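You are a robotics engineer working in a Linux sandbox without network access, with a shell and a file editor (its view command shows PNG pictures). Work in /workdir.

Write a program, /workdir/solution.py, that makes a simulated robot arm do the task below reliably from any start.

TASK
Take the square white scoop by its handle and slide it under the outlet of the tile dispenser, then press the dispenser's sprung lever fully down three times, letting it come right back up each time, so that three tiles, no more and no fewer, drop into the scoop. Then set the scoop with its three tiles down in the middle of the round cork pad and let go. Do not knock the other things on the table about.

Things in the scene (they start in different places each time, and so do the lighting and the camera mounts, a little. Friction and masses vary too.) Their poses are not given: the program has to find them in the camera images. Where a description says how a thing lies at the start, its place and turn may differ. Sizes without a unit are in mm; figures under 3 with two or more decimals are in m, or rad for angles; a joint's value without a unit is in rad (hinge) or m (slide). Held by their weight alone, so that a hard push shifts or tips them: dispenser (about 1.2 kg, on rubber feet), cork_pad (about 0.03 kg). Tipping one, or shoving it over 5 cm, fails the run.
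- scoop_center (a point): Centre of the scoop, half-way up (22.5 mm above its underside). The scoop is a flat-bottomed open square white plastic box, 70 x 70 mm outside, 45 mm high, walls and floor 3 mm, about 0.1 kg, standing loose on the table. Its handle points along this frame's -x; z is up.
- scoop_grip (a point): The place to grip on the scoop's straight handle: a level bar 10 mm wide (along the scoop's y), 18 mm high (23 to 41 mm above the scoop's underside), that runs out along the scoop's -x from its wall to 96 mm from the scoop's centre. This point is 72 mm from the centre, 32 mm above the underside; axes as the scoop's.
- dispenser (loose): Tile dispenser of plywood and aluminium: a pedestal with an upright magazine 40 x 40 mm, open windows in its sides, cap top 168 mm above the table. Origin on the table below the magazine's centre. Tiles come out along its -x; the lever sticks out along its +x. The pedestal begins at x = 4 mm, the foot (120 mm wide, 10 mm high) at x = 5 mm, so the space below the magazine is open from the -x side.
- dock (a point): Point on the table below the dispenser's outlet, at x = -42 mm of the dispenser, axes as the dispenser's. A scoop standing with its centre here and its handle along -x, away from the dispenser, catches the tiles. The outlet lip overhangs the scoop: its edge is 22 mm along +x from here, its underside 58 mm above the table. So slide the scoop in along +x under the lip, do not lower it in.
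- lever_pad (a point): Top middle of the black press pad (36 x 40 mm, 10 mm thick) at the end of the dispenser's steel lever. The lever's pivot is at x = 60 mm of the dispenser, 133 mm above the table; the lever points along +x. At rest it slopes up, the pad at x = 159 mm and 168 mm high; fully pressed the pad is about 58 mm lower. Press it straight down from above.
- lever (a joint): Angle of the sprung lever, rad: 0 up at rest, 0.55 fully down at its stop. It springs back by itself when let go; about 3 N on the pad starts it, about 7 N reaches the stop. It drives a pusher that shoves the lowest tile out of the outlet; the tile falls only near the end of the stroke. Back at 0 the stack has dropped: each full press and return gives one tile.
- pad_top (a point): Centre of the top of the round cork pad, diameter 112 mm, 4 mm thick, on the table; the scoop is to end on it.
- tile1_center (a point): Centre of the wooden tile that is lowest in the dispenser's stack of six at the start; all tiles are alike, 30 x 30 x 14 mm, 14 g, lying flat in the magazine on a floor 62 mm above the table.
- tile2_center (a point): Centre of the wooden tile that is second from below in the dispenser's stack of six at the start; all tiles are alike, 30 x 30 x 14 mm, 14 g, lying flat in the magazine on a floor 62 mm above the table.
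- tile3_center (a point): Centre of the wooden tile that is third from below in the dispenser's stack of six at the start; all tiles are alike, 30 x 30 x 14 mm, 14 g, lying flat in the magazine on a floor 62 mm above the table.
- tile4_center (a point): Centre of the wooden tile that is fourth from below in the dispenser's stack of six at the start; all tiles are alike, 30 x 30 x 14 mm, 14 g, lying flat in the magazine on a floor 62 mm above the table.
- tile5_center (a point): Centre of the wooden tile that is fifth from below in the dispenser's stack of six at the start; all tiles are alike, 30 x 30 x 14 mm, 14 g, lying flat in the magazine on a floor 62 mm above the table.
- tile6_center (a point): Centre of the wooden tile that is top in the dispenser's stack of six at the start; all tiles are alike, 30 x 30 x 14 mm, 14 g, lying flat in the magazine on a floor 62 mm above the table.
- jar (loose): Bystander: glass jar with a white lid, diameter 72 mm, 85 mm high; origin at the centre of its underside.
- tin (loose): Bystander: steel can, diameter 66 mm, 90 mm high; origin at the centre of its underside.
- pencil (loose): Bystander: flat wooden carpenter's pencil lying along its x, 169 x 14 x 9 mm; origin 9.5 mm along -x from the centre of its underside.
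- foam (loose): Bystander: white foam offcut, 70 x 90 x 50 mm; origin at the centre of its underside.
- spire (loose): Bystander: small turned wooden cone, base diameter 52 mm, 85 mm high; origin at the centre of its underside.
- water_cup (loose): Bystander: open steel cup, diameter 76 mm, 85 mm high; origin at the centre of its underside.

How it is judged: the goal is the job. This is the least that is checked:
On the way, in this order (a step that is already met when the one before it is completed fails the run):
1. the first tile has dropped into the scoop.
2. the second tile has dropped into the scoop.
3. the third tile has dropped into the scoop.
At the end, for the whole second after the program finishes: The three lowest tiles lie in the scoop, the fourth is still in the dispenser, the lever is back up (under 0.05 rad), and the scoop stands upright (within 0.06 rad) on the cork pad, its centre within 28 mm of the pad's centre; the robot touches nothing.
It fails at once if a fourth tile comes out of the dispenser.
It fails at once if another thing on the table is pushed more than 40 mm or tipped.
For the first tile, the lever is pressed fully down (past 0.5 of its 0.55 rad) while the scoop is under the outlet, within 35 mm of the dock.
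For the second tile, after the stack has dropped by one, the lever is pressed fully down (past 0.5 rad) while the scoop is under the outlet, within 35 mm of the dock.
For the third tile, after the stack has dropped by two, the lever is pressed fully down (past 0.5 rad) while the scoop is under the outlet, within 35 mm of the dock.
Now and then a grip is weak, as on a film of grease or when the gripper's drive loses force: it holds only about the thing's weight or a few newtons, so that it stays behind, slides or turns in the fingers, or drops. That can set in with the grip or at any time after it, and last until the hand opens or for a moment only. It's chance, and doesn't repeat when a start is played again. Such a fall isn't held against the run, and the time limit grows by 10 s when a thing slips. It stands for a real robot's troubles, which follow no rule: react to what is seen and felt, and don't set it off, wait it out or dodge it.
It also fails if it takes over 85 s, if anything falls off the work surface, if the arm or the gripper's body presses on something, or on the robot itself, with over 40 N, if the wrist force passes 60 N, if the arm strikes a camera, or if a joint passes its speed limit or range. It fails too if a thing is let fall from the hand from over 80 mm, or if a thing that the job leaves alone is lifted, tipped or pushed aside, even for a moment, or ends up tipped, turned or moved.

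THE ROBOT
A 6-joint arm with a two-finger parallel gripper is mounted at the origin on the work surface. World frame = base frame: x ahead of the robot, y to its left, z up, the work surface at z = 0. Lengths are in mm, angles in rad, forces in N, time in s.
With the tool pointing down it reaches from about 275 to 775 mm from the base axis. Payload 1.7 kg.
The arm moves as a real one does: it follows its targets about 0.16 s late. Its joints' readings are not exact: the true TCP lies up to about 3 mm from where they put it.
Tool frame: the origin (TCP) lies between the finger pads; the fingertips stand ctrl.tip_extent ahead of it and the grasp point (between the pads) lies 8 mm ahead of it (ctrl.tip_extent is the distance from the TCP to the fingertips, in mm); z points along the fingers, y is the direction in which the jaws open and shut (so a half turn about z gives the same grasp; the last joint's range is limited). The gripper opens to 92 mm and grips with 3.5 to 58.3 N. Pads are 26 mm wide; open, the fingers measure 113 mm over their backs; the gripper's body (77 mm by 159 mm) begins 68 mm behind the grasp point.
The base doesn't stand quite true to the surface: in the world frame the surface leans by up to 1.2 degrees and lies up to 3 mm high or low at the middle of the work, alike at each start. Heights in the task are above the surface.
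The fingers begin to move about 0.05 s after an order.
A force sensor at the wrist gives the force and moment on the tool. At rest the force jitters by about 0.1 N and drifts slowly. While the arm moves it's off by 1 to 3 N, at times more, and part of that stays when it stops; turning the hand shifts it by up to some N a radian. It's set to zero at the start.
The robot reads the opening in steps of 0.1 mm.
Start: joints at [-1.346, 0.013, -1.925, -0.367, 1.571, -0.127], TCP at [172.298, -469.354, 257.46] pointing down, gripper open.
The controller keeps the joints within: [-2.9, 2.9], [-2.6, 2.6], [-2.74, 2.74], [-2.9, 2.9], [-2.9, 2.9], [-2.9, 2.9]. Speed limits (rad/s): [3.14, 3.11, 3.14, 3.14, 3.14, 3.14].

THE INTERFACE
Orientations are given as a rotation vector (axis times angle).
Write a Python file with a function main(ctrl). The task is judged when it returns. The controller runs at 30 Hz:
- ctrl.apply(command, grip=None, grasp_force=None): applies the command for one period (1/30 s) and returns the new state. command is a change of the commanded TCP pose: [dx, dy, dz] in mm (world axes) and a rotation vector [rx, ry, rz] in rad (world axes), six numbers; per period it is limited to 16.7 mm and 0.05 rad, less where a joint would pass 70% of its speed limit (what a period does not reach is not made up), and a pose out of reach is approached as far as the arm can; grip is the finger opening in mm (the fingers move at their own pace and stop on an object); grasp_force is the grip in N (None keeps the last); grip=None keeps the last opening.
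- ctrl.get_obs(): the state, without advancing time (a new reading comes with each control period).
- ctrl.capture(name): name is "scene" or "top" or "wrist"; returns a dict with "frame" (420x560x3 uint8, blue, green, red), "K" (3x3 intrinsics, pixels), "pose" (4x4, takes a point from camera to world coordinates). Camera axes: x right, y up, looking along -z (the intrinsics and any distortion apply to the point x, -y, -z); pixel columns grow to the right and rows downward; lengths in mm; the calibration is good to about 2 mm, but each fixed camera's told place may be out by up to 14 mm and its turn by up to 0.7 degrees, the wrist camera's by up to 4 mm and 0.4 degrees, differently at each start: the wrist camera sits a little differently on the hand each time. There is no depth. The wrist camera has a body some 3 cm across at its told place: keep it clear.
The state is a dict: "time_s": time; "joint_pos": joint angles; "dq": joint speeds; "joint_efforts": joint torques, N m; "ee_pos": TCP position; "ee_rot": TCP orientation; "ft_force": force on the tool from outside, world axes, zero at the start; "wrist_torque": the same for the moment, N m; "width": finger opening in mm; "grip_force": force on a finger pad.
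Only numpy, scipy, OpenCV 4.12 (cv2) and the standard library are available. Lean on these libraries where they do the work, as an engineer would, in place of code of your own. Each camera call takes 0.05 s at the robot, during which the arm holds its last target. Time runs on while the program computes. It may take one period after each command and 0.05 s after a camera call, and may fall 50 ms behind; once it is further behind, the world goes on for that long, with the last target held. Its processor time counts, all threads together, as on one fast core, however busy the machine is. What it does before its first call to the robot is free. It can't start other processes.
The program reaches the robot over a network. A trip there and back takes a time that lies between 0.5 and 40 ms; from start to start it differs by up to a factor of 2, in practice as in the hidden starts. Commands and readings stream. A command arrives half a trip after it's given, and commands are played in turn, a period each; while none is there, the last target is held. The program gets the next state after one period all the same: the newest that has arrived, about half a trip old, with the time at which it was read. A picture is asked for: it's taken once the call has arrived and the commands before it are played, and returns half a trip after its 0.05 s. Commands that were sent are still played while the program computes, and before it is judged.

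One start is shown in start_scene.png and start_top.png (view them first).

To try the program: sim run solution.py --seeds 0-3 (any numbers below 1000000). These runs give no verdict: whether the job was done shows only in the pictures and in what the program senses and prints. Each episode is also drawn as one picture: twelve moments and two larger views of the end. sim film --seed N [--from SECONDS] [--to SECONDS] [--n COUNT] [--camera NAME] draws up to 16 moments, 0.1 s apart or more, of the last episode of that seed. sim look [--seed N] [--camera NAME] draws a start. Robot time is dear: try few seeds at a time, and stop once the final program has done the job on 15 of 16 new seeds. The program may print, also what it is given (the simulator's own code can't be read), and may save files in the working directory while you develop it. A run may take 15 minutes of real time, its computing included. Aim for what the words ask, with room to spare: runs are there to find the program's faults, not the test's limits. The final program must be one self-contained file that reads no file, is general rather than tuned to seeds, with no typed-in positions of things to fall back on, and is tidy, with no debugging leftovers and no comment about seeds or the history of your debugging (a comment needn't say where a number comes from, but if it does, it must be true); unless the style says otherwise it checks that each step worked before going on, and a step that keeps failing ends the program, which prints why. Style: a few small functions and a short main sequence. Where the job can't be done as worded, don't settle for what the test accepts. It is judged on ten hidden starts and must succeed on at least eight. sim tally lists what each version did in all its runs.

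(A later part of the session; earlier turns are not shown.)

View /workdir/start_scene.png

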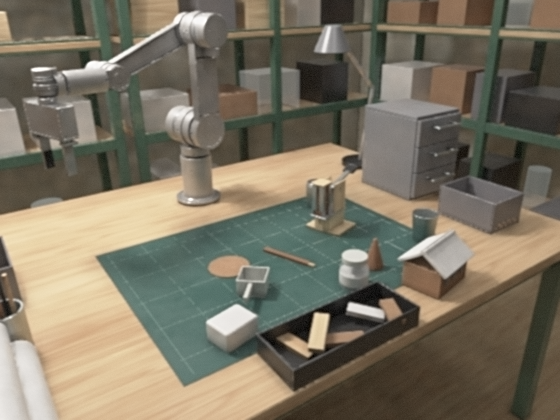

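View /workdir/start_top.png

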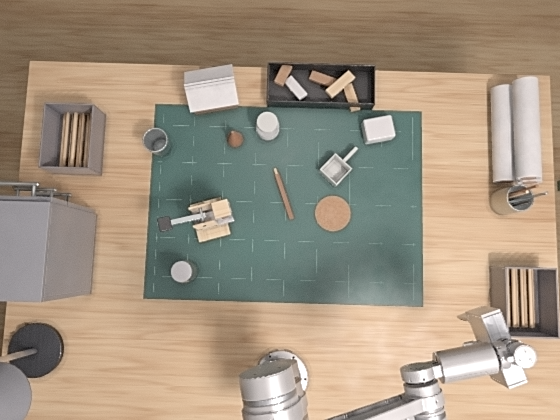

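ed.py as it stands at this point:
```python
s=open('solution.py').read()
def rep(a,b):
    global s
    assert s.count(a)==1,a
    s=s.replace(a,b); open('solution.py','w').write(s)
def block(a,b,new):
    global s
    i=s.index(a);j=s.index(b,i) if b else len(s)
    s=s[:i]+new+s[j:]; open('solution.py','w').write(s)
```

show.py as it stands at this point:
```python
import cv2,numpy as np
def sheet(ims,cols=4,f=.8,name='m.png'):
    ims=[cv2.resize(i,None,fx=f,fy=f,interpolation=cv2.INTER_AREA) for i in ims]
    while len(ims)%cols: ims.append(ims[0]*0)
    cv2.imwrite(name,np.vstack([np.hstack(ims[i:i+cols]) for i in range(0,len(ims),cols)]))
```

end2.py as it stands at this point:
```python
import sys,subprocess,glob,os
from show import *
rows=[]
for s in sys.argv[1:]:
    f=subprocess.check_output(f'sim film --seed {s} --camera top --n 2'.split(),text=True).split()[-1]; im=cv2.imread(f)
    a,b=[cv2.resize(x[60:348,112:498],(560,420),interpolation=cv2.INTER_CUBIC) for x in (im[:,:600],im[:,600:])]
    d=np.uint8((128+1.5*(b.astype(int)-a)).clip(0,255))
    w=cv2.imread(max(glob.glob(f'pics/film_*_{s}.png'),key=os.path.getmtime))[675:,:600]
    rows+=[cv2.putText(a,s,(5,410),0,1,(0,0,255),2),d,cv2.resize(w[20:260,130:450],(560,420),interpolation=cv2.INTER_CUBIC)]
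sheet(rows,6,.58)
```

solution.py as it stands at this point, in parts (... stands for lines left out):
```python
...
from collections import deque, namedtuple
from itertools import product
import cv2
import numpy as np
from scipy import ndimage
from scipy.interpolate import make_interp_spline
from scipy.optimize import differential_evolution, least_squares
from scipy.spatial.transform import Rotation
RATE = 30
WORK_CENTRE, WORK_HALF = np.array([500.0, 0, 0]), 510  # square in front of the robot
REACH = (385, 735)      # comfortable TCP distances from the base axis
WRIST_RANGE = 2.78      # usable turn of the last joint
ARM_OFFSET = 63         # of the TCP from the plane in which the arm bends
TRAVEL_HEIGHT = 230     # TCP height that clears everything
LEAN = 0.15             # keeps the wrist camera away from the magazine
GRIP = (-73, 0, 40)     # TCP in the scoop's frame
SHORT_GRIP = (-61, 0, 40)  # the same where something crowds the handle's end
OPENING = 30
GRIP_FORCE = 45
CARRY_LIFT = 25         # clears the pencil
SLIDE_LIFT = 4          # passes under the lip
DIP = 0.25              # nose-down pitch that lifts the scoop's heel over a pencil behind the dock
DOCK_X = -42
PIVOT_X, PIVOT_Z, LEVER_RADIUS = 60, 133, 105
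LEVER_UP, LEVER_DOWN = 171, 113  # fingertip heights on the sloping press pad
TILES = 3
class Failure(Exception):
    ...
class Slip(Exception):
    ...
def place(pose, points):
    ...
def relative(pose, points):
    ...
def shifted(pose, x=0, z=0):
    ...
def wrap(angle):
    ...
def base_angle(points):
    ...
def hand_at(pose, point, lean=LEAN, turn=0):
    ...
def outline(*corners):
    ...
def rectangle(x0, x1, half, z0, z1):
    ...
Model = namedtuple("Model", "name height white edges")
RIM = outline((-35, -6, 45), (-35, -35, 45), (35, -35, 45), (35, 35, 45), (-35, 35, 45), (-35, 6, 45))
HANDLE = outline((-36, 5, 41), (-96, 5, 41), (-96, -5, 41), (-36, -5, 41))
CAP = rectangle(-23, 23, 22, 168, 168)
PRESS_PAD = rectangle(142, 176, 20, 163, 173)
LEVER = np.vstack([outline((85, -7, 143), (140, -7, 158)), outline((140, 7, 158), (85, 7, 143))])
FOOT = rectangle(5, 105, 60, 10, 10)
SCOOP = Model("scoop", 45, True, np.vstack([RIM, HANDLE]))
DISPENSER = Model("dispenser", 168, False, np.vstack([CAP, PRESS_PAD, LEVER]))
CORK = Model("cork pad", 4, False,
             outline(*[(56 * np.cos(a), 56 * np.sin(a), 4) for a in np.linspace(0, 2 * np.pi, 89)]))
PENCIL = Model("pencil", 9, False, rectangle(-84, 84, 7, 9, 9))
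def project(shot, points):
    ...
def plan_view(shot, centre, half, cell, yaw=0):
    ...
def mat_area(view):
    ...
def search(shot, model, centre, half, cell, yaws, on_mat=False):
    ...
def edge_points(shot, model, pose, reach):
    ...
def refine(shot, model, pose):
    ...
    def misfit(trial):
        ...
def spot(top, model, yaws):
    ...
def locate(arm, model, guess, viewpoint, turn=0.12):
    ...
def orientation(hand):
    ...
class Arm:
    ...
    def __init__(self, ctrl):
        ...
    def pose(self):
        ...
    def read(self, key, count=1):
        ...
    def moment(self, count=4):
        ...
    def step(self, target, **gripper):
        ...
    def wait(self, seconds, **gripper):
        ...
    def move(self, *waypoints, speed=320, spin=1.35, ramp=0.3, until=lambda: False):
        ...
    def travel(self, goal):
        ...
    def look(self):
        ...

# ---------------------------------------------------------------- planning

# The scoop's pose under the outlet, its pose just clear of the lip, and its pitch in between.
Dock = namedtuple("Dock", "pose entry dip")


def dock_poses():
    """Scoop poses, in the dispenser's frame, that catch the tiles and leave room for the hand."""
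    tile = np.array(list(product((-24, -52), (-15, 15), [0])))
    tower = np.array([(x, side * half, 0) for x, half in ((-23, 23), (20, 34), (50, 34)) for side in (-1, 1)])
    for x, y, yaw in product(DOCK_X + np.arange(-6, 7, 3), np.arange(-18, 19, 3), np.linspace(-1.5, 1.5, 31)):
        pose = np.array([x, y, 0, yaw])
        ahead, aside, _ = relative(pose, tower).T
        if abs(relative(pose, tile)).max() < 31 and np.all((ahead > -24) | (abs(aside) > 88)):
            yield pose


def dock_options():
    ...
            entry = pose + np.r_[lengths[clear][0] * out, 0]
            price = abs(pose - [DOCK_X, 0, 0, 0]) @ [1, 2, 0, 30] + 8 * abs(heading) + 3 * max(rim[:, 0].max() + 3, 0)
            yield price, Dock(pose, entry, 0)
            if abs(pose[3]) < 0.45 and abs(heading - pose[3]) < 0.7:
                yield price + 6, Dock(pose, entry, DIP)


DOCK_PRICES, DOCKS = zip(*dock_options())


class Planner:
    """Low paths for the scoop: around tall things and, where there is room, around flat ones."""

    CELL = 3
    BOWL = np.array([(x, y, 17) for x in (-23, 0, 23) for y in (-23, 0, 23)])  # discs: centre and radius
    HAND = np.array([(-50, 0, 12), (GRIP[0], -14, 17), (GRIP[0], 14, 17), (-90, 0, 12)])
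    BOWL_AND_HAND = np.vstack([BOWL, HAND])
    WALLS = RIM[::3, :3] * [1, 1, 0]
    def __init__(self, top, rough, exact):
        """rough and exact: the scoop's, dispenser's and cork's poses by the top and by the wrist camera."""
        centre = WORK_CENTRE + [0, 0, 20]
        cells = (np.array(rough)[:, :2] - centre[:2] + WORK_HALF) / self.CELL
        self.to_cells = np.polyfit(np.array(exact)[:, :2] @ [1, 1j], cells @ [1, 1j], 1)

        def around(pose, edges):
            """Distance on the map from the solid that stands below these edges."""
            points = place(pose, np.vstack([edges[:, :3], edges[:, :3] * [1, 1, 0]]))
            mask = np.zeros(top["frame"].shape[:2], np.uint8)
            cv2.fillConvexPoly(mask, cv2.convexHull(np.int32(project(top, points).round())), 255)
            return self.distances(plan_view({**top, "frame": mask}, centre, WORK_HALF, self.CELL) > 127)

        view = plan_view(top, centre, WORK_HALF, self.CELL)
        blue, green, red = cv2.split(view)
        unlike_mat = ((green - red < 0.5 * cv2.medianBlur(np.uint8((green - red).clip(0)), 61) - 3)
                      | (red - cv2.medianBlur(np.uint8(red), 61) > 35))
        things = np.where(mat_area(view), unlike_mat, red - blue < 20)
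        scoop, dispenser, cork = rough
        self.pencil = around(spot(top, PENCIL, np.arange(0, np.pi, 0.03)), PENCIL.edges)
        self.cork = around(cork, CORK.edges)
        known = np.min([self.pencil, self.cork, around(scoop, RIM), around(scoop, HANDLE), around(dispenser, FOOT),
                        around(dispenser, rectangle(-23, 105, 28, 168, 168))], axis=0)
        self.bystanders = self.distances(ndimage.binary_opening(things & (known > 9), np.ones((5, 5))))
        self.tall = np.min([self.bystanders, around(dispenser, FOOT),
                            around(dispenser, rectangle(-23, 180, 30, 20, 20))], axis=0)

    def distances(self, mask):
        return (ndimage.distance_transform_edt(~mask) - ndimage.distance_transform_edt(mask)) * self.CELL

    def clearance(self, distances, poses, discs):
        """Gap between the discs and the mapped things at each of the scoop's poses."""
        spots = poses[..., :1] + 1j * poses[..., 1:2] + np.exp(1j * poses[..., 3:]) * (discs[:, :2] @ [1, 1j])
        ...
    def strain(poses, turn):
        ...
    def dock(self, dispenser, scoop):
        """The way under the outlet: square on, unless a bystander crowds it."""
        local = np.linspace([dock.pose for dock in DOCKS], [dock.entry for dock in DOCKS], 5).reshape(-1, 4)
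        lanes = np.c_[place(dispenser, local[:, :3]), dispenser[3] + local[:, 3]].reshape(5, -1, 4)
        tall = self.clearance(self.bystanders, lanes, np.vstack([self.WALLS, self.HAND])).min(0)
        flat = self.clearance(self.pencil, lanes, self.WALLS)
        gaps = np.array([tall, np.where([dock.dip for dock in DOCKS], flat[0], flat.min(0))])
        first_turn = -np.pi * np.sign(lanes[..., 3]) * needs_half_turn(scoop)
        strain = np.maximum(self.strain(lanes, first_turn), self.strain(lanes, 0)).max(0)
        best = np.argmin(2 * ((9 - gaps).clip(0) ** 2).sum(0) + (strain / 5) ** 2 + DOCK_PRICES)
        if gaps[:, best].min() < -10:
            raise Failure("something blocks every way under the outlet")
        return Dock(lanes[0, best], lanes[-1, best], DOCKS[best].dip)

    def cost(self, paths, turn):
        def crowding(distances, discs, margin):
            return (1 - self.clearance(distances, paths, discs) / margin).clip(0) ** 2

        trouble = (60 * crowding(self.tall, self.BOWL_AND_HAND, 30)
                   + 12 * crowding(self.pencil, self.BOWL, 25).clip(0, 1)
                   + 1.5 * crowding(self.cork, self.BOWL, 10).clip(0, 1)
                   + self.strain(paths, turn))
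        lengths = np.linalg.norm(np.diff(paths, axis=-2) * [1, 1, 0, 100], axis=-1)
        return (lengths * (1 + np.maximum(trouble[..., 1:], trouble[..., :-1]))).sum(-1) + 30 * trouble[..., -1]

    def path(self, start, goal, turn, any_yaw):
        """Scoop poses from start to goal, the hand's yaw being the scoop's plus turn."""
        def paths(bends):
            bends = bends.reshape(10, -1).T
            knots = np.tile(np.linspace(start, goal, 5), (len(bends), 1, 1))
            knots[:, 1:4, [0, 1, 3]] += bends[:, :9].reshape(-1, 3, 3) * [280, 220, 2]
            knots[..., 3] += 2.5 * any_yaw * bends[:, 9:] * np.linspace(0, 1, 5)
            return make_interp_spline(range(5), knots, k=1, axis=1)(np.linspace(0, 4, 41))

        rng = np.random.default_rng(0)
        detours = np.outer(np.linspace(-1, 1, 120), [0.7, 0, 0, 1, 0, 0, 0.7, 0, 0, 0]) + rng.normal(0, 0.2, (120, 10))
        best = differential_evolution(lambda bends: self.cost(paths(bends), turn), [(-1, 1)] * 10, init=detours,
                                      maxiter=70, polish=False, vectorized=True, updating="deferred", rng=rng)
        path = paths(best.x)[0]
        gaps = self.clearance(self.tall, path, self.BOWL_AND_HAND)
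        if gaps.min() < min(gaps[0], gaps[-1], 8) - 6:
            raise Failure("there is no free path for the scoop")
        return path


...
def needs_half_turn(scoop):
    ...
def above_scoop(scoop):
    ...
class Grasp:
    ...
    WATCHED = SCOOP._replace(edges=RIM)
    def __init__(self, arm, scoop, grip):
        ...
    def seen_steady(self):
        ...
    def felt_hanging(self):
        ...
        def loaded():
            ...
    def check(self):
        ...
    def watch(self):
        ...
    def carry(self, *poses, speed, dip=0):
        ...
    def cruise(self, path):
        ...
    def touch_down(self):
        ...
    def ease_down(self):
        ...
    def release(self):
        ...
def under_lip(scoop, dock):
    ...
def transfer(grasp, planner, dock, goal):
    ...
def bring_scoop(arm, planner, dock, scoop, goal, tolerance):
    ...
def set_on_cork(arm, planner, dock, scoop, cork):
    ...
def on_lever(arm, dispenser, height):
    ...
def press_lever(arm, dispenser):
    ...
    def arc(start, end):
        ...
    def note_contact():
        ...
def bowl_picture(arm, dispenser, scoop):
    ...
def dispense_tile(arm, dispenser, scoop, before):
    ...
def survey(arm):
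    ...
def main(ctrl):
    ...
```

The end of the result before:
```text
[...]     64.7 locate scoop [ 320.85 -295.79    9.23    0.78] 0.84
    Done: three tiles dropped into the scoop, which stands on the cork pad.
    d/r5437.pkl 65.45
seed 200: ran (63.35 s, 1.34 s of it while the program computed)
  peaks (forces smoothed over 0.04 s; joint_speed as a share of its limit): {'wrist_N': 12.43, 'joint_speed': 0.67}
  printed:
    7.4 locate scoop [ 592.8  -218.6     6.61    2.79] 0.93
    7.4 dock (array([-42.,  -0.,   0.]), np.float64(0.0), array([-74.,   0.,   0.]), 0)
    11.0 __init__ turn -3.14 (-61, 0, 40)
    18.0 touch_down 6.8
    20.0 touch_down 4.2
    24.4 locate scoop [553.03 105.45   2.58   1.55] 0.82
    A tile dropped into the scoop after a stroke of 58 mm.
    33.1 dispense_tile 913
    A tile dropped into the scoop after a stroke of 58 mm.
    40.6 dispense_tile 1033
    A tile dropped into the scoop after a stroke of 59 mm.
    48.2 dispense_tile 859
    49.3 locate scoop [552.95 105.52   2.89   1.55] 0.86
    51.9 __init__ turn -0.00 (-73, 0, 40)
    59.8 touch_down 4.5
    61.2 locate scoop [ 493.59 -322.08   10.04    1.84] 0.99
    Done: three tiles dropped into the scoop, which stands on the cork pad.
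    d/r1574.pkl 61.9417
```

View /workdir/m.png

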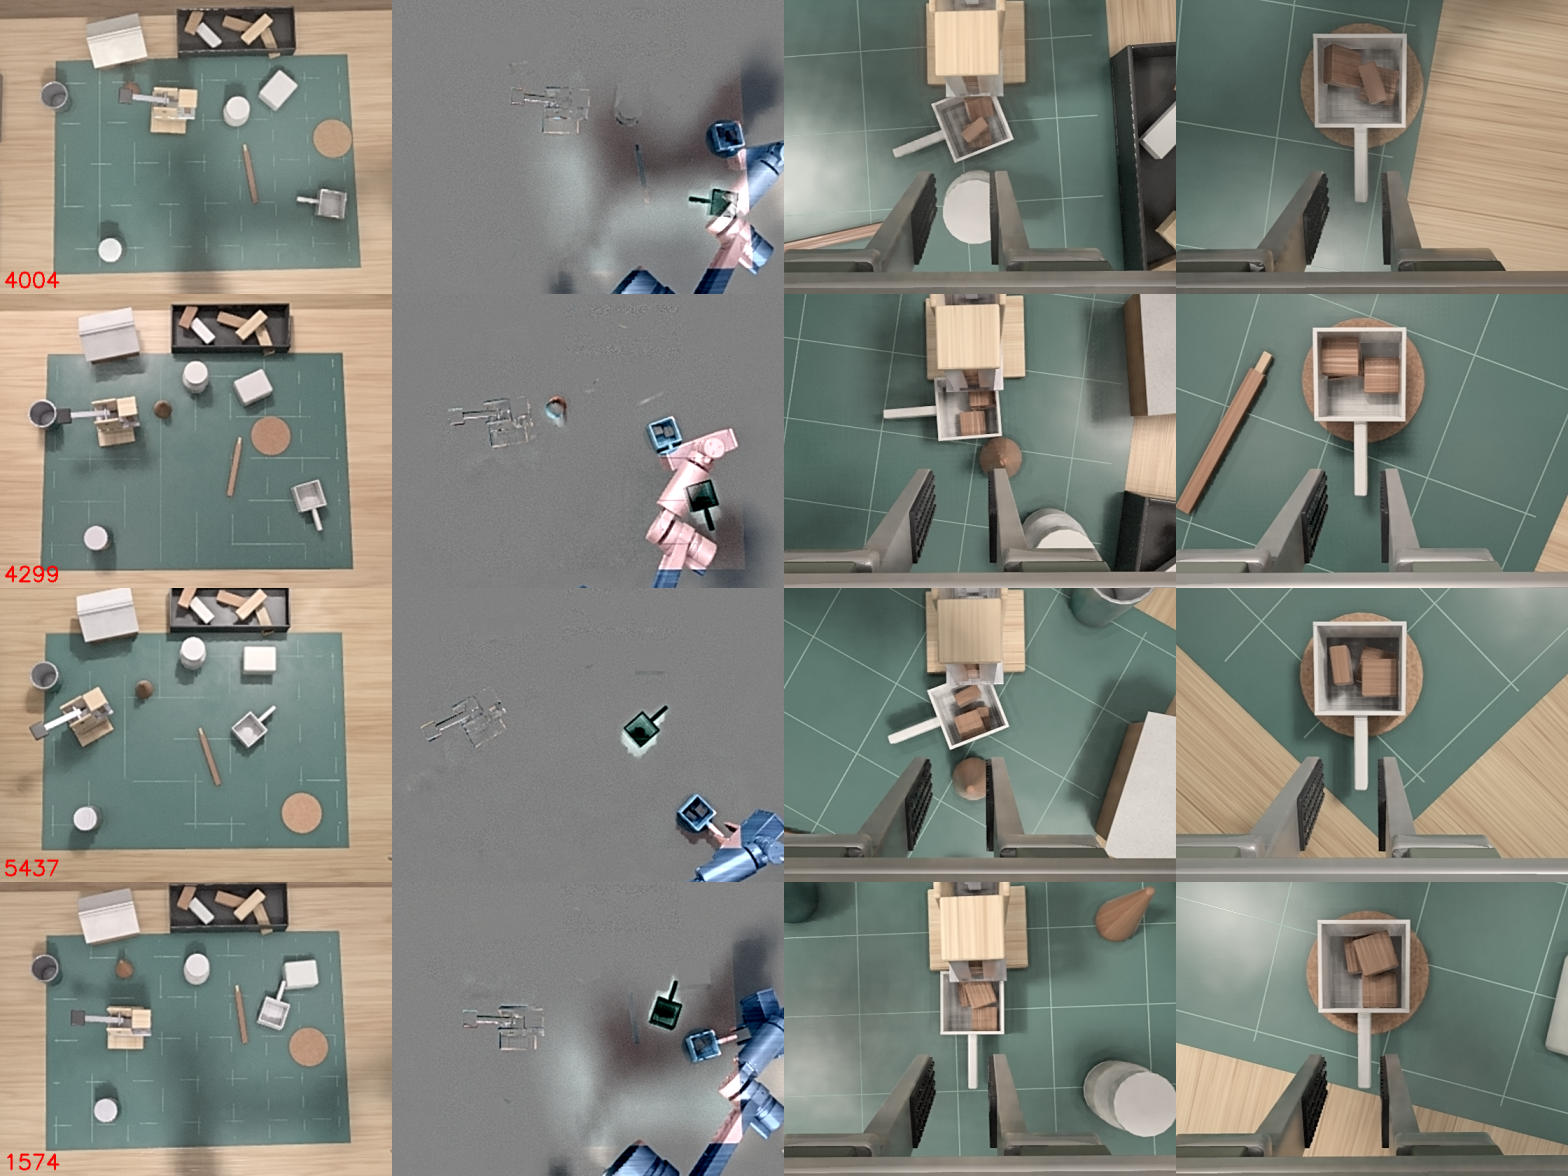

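```bash
cd /workdir; python3 - <<'E'
from ed import *
block('def dock_poses','DOCK_PRICES, DOCKS','''def hand_has_room(pose):
    """Whether the gripper's body clears the dispenser with the scoop at this pose in the dispenser's frame."""
    corners = np.array([(x, side * half, 0) for x, half in ((-23, 23), (20, 34), (50, 34)) for side in (-1, 1)])
    ahead, aside, _ = relative(pose, corners).T
    return np.all((ahead > -24) | (abs(aside) > 88))


def dock_poses():
    """Scoop poses in the dispenser's frame that catch the tiles, each with a price for being off the middle."""
    falling_tile = np.array(list(product((-24, -52), (-15, 15), [0])))
    for x, y, yaw in product(DOCK_X + np.arange(-6, 7, 3), np.arange(-21, 22, 3), np.linspace(-1.5, 1.5, 31)):
        pose = np.array([x, y, 0, yaw])
        overhang = max(abs(relative(pose, falling_tile)).max() - 31, 0)
        near_foot = max(place(pose, RIM[:, :3])[:, 0].max() + 3, 0)
        if overhang < 6 and near_foot < 5.5 and hand_has_room(pose):
            yield abs(x - DOCK_X) + 2 * abs(y) + 30 * abs(yaw) + 25 * overhang + 3 * near_foot, pose


def dock_options():
    """The dock poses with their straight ways in, each with a price for leaving the square-on way."""
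    lengths = np.arange(20, 110, 2)
    for (price, pose), heading in product(dock_poses(), np.linspace(-1.5, 1.5, 9)):
        out = np.array([-np.cos(heading), -np.sin(heading), 0])
        x, y, _ = np.moveaxis(place(pose, RIM[:, :3]) + lengths[:, None, None] * out, -1, 0)
        clear_of_lip = np.hypot((-23 - x).clip(0), (abs(y) - 28).clip(0)).min(1) > 14
        entry = pose + np.r_[lengths[clear_of_lip.argmax()] * out, 0]
        if clear_of_lip.any() and hand_has_room(entry) and hand_has_room((pose + entry) / 2):
            yield price + 8 * abs(heading), Dock(pose, entry, 0)
            if abs(pose[3]) < 0.45 and abs(heading - pose[3]) < 0.7:
                yield price + 8 * abs(heading) + 6, Dock(pose, entry, DIP)


''')
rep("    WALLS = ","    BODY = np.array([(x, y, 26) for x in (-100, -62) for y in (-60, -20, 20, 60)])  # the gripper's\n    WALLS = ")
block("        self.tall = np.min(","    def distances",'''        self.tower = around(dispenser, rectangle(-23, 180, 30, 20, 20))
        self.tall = np.min([self.bystanders, self.tower, around(dispenser, FOOT)], axis=0)

''')
rep("                   + 12 * crowding","                   + 60 * crowding(self.tower, self.BODY, 30)\n                   + 12 * crowding")
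rep("gaps = self.clearance(self.tall, path, self.BOWL_AND_HAND)","gaps = np.minimum(self.clearance(self.tall, path, self.BOWL_AND_HAND),\n                          self.clearance(self.tower, path, self.BODY))")
rep(".min() < -10:",".min() < -4:")
E
OPENBLAS_NUM_THREADS=1 python3 t5.py; python3 - <<'E'
import pickle,cv2,numpy as np
L,S,X=pickle.load(open('/workdir/d/r4004.pkl','rb'))
x,y=int(105+236/.7*360/560),int(55+110/.7*270/420)
a,b=[np.float32(S[i][1]['frame'][y-20:y+20,x-20:x+20,2]) for i in(0,-1)]
print('jar shift px',cv2.findTransformECC(a,b,np.eye(2,3,dtype=np.float32),cv2.MOTION_TRANSLATION)[1][:,2])
E
```

```text
8320 1.0905063789999998
35 0 [-45.  -0.] -0.2 [-74.  27.] 0 gap 10 pen 189 0.1 [[251, 22, 22], [22, 22, 61]]
48 0 [-42.  -0.] 0.0 [-74.   0.] 0.25 gap 129 pen 21 0.14 [[133, 42, 136], [136, 102, 117]]
56 1 [-45.   0.] -0.2 [-77.  12.] 0 gap 11 pen 85 0.14 [[93, 12, 12], [12, 12, 137]]
63 0 [-42.   0.] 0.0 [-74.  -0.] 0 gap 48 pen 169 0.1 [[5, 5, 48], [48, 45, 137]]
68 0 [-42.   0.] 0.0 [-74.  -0.] 0 gap 143 pen 193 0.11 [[1, 1, 174], [174, 174, 280]]
69 0 [-45.  15.] -0.3 [-75.  27.] 0 gap 6 pen 227 0.1 [[224, 6, 6], [6, 6, 89]]
72 /workdir/pics/look_75.png something blocks every way under the outlet
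73 1 [-45.   0.] -0.2 [-77.  12.] 0 gap 10 pen 152 0.12 [[183, 12, 12], [12, 12, 66]]
74 1 [-42.   0.] 0.0 [-74.  -0.] 0 gap 93 pen 180 0.09 [[4, 4, 93], [93, 93, 118]]
75 /workdir/pics/look_78.png something blocks every way under the outlet
76 0 [-48.  -0.] -1.2 [-53.  70.] 0 gap 9 pen 89 0.09 [[239, 30, 30], [30, 29, 123]]
77 0 [-48.   0.] -1.2 [-53.  70.] 0 gap 10 pen 192 0.09 [[91, 28, 30], [30, 29, 186]]
0 0 [-42.  -0.] 0.0 [-74. -12.] 0 gap 146 pen 144 0.11 [[96, 96, 177], [177, 132, 132]]
1 0 [-42.   0.] 0.0 [-74.  -0.] 0.25 gap 75 pen 15 0.1 [[180, 47, 75], [75, 43, 72]]
10 0 [-42.   0.] 0.0 [-74.  -0.] 0 gap 45 pen 39 0.13 [[1, 1, 45], [45, 45, 93]]
17 0 [-42.   0.] 0.0 [-74.  -0.] 0 gap 93 pen 132 0.14 [[6, 6, 93], [93, 29, 165]]
20 1 [-42.  12.] -0.1 [-74.  24.] 0 gap 9 pen 252 0.09 [[103, 18, 18], [18, 18, 288]]
jar shift px [ 0.16340616 -0.40591267]
```

```bash
cd /workdir; a=$(sim film --seed 206 --camera top --from 0 --to 60 --n 16 | cut -d' ' -f2); python3 - $a <<'E'
import pickle,cv2,sys,subprocess,numpy as np
np.set_printoptions(precision=2,suppress=True)
for t in (9,28,44,57):
    im=cv2.imread(subprocess.check_output(f'sim film --seed 206 --camera top --from 0 --to {t} --n 2'.split(),text=True).split()[-1])
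    x,y=int(322*600/560),int(156*600/560)
    a,b=[np.float32(im[y-19:y+19,o+x-19:o+x+19,2]) for o in(0,600)]
    try: c,w=cv2.findTransformECC(a,b,np.eye(2,3,dtype=np.float32),cv2.MOTION_TRANSLATION); print(t,round(c,3),w[:,2])
    except cv2.error: print(t,'hidden')
L,S,X=pickle.load(open('d/r4004.pkl','rb'))
F=np.array([(o['time_s'],*o['ft_force'],*o['wrist_torque']) for n,o in L if n in('carry','__init__','release')])
print(F[(abs(F[:,4:]).max(1)>.3)][::3])
E
```

```text
9 1.0 [ 0.   -0.03]
28 0.963 [ 0.23 -0.02]
44 0.965 [ 0.2  -0.01]
57 0.981 [-0.14 -0.52]
[[19.02  1.89 -0.2   4.94 -0.15 -0.64 -0.03]]
```

```bash
cd /workdir; cat > t11.py <<'E'
from solution import *
from show import sheet
import pickle
L,S,X=pickle.load(open('d/r4004.pkl','rb'))
ims=[]
for i in (0,-1):
    im=cv2.resize(S[i][1]['frame'][135:177,294:350],(560,420),interpolation=cv2.INTER_NEAREST); im[::50,::4]=(0,0,255); im[::4,::50]=(0,0,255); ims.append(im)
ims+=[cv2.putText(s['frame'].copy(),f'{t:.1f}',(5,25),0,.8,(0,255,255),2) for T in (21.9,23.2,50,52.6) for n,s,t in [min(S,key=lambda x:abs(x[2]-T))]]
sheet(ims,3,1)
E
python3 t11.py
```

View /workdir/m.png

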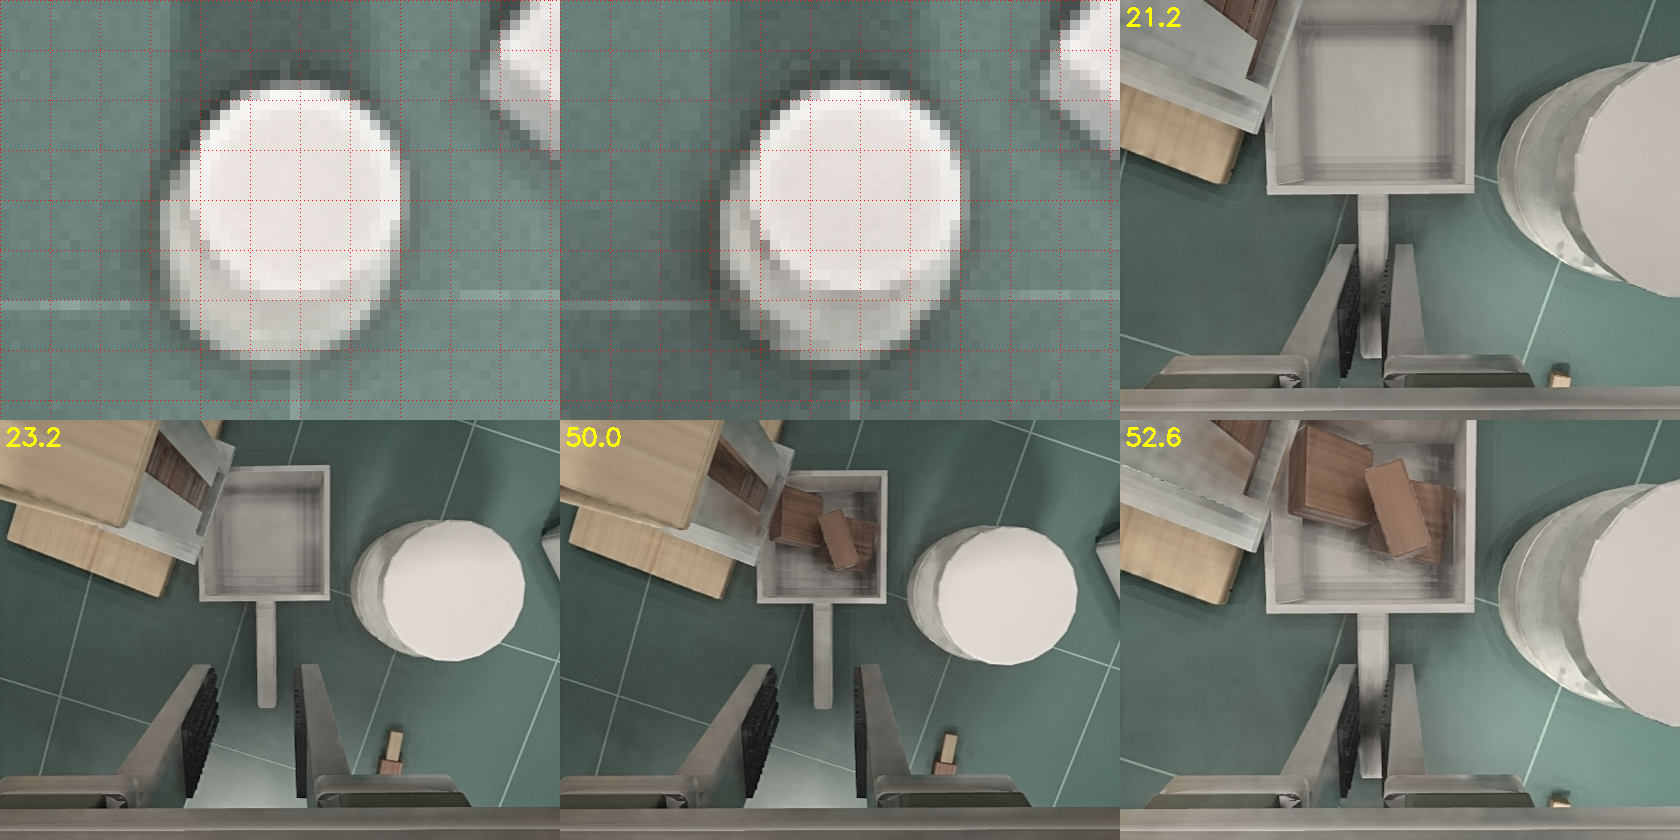

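```bash
cd /workdir; sed -i 's/if overhang < 6 and/if overhang < 3 and/' solution.py; awk 'length>120' solution.py; md5sum solution.py; sim run solution.py --seeds 300-307 | grep -v -E 'drawn|printed'; python3 end2.py $(seq 300 307)
```

View /workdir/m.png

```text
dbba002264c95b1e901336ded26f388e  solution.py
seed 300: ran (60.7 s, 2.38 s of it while the program computed)
  peaks (forces smoothed over 0.04 s; joint_speed as a share of its limit): {'wrist_N': 12.65, 'joint_speed': 0.41}
    A tile dropped into the scoop after a stroke of 57 mm.
    A tile dropped into the scoop after a stroke of 57 mm.
    A tile dropped into the scoop after a stroke of 58 mm.
    Done: three tiles dropped into the scoop, which stands on the cork pad.
seed 301: ran (59.3 s, 2.27 s of it while the program computed)
  peaks (forces smoothed over 0.04 s; joint_speed as a share of its limit): {'wrist_N': 14.35, 'joint_speed': 0.65}
    A tile dropped into the scoop after a stroke of 57 mm.
    A tile dropped into the scoop after a stroke of 57 mm.
    A tile dropped into the scoop after a stroke of 58 mm.
    Done: three tiles dropped into the scoop, which stands on the cork pad.
seed 302: ran (67.91 s, 2.3 s of it while the program computed)
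  peaks (forces smoothed over 0.04 s; joint_speed as a share of its limit): {'wrist_N': 13.53, 'joint_speed': 0.37}
    A tile dropped into the scoop after a stroke of 56 mm.
    A tile dropped into the scoop after a stroke of 56 mm.
    A tile dropped into the scoop after a stroke of 56 mm.
    Setting the scoop down: it has moved in the fingers.
    Done: three tiles dropped into the scoop, which stands on the cork pad.
seed 303: ran (65.23 s, 2.24 s of it while the program computed)
  peaks (forces smoothed over 0.04 s; joint_speed as a share of its limit): {'wrist_N': 14.49, 'joint_speed': 0.44}
    A tile dropped into the scoop after a stroke of 59 mm.
    A tile dropped into the scoop after a stroke of 59 mm.
    A tile dropped into the scoop after a stroke of 59 mm.
    Done: three tiles dropped into the scoop, which stands on the cork pad.
seed 304: ran (62.03 s, 2.12 s of it while the program computed)
  peaks (forces smoothed over 0.04 s; joint_speed as a share of its limit): {'wrist_N': 12.16, 'joint_speed': 0.41}
    A tile dropped into the scoop after a stroke of 59 mm.
    A tile dropped into the scoop after a stroke of 59 mm.
    A tile dropped into the scoop after a stroke of 60 mm.
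    Done: three tiles dropped into the scoop, which stands on the cork pad.
seed 305: ran (67.66 s, 2.05 s of it while the program computed)
  peaks (forces smoothed over 0.04 s; joint_speed as a share of its limit): {'wrist_N': 13.94, 'joint_speed': 0.44}
    A tile dropped into the scoop after a stroke of 58 mm.
    A tile dropped into the scoop after a stroke of 58 mm.
    A tile dropped into the scoop after a stroke of 58 mm.
    Setting the scoop down: it has moved in the fingers.
    Done: three tiles dropped into the scoop, which stands on the cork pad.
seed 306: ran (69.08 s, 1.78 s of it while the program computed)
  peaks (forces smoothed over 0.04 s; joint_speed as a share of its limit): {'wrist_N': 12.97, 'joint_speed': 0.28}
    A tile dropped into the scoop after a stroke of 56 mm.
    A tile dropped into the scoop after a stroke of 57 mm.
    A tile dropped into the scoop after a stroke of 57 mm.
    Setting the scoop down: the grip has gone weak.
    Setting the scoop down: the grip has gone weak.
    Done: three tiles dropped into the scoop, which stands on the cork pad.
seed 307: ran (62.82 s, 2.17 s of it while the program computed)
  peaks (forces smoothed over 0.04 s; joint_speed as a share of its limit): {'wrist_N': 14.31, 'joint_speed': 0.42}
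    A tile dropped into the scoop after a stroke of 59 mm.
    A tile dropped into the scoop after a stroke of 59 mm.
    A tile dropped into the scoop after a stroke of 59 mm.
    Done: three tiles dropped into the scoop, which stands on the cork pad.
8 run
```

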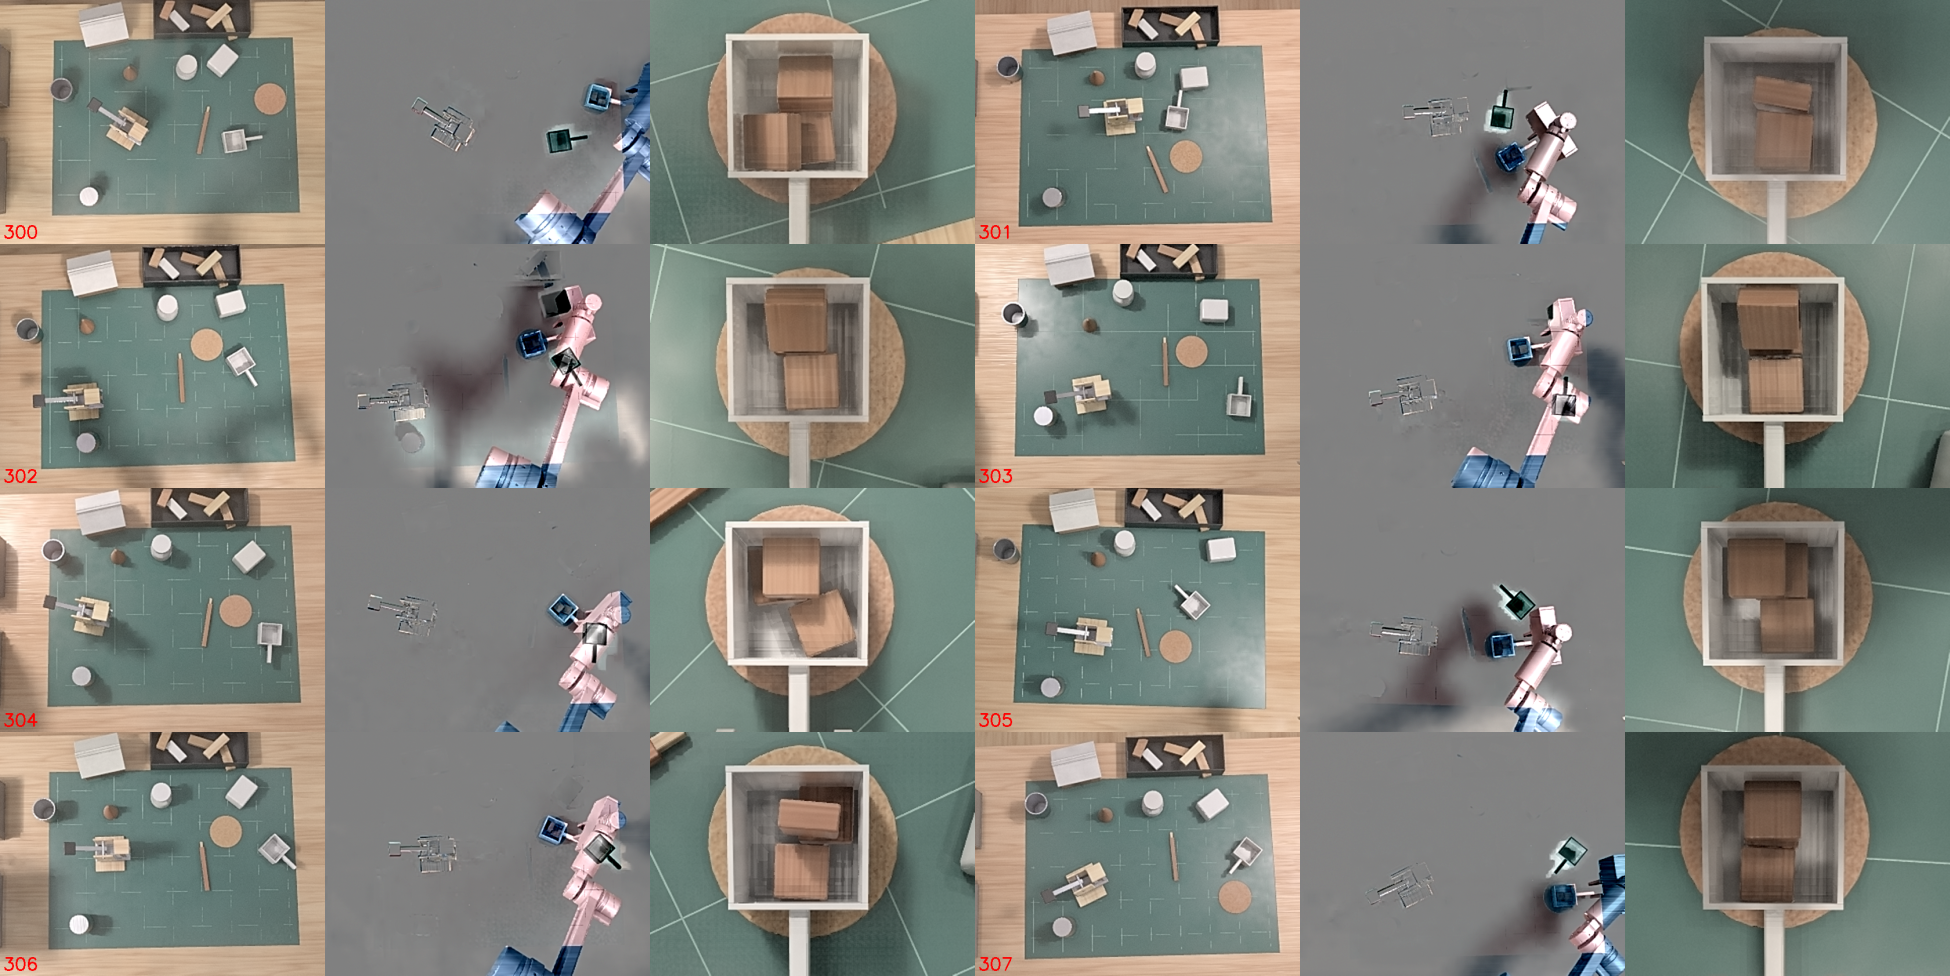

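```bash
cd /workdir; cat > t12.py <<'E'
import subprocess,cv2,numpy as np
def f(a): return cv2.imread(subprocess.check_output(('sim film '+a).split(),text=True).split()[-1])
rows=[f('--seed 301 --camera wrist --from 37.5 --to 39 --n 4'),f('--seed 301 --camera wrist --from 47.5 --to 53 --n 2')]
d=[]
for s,t in((302,59),(303,57)):
    im=f(f'--seed {s} --camera top --from 0 --to {t} --n 2'); d.append(np.uint8((128+1.5*(im[:,600:].astype(int)-im[:,:600])).clip(0,255)))
cv2.imwrite('m2.png',np.vstack(rows+[np.hstack(d)]))
E
python3 t12.py
```

View /workdir/m2.png

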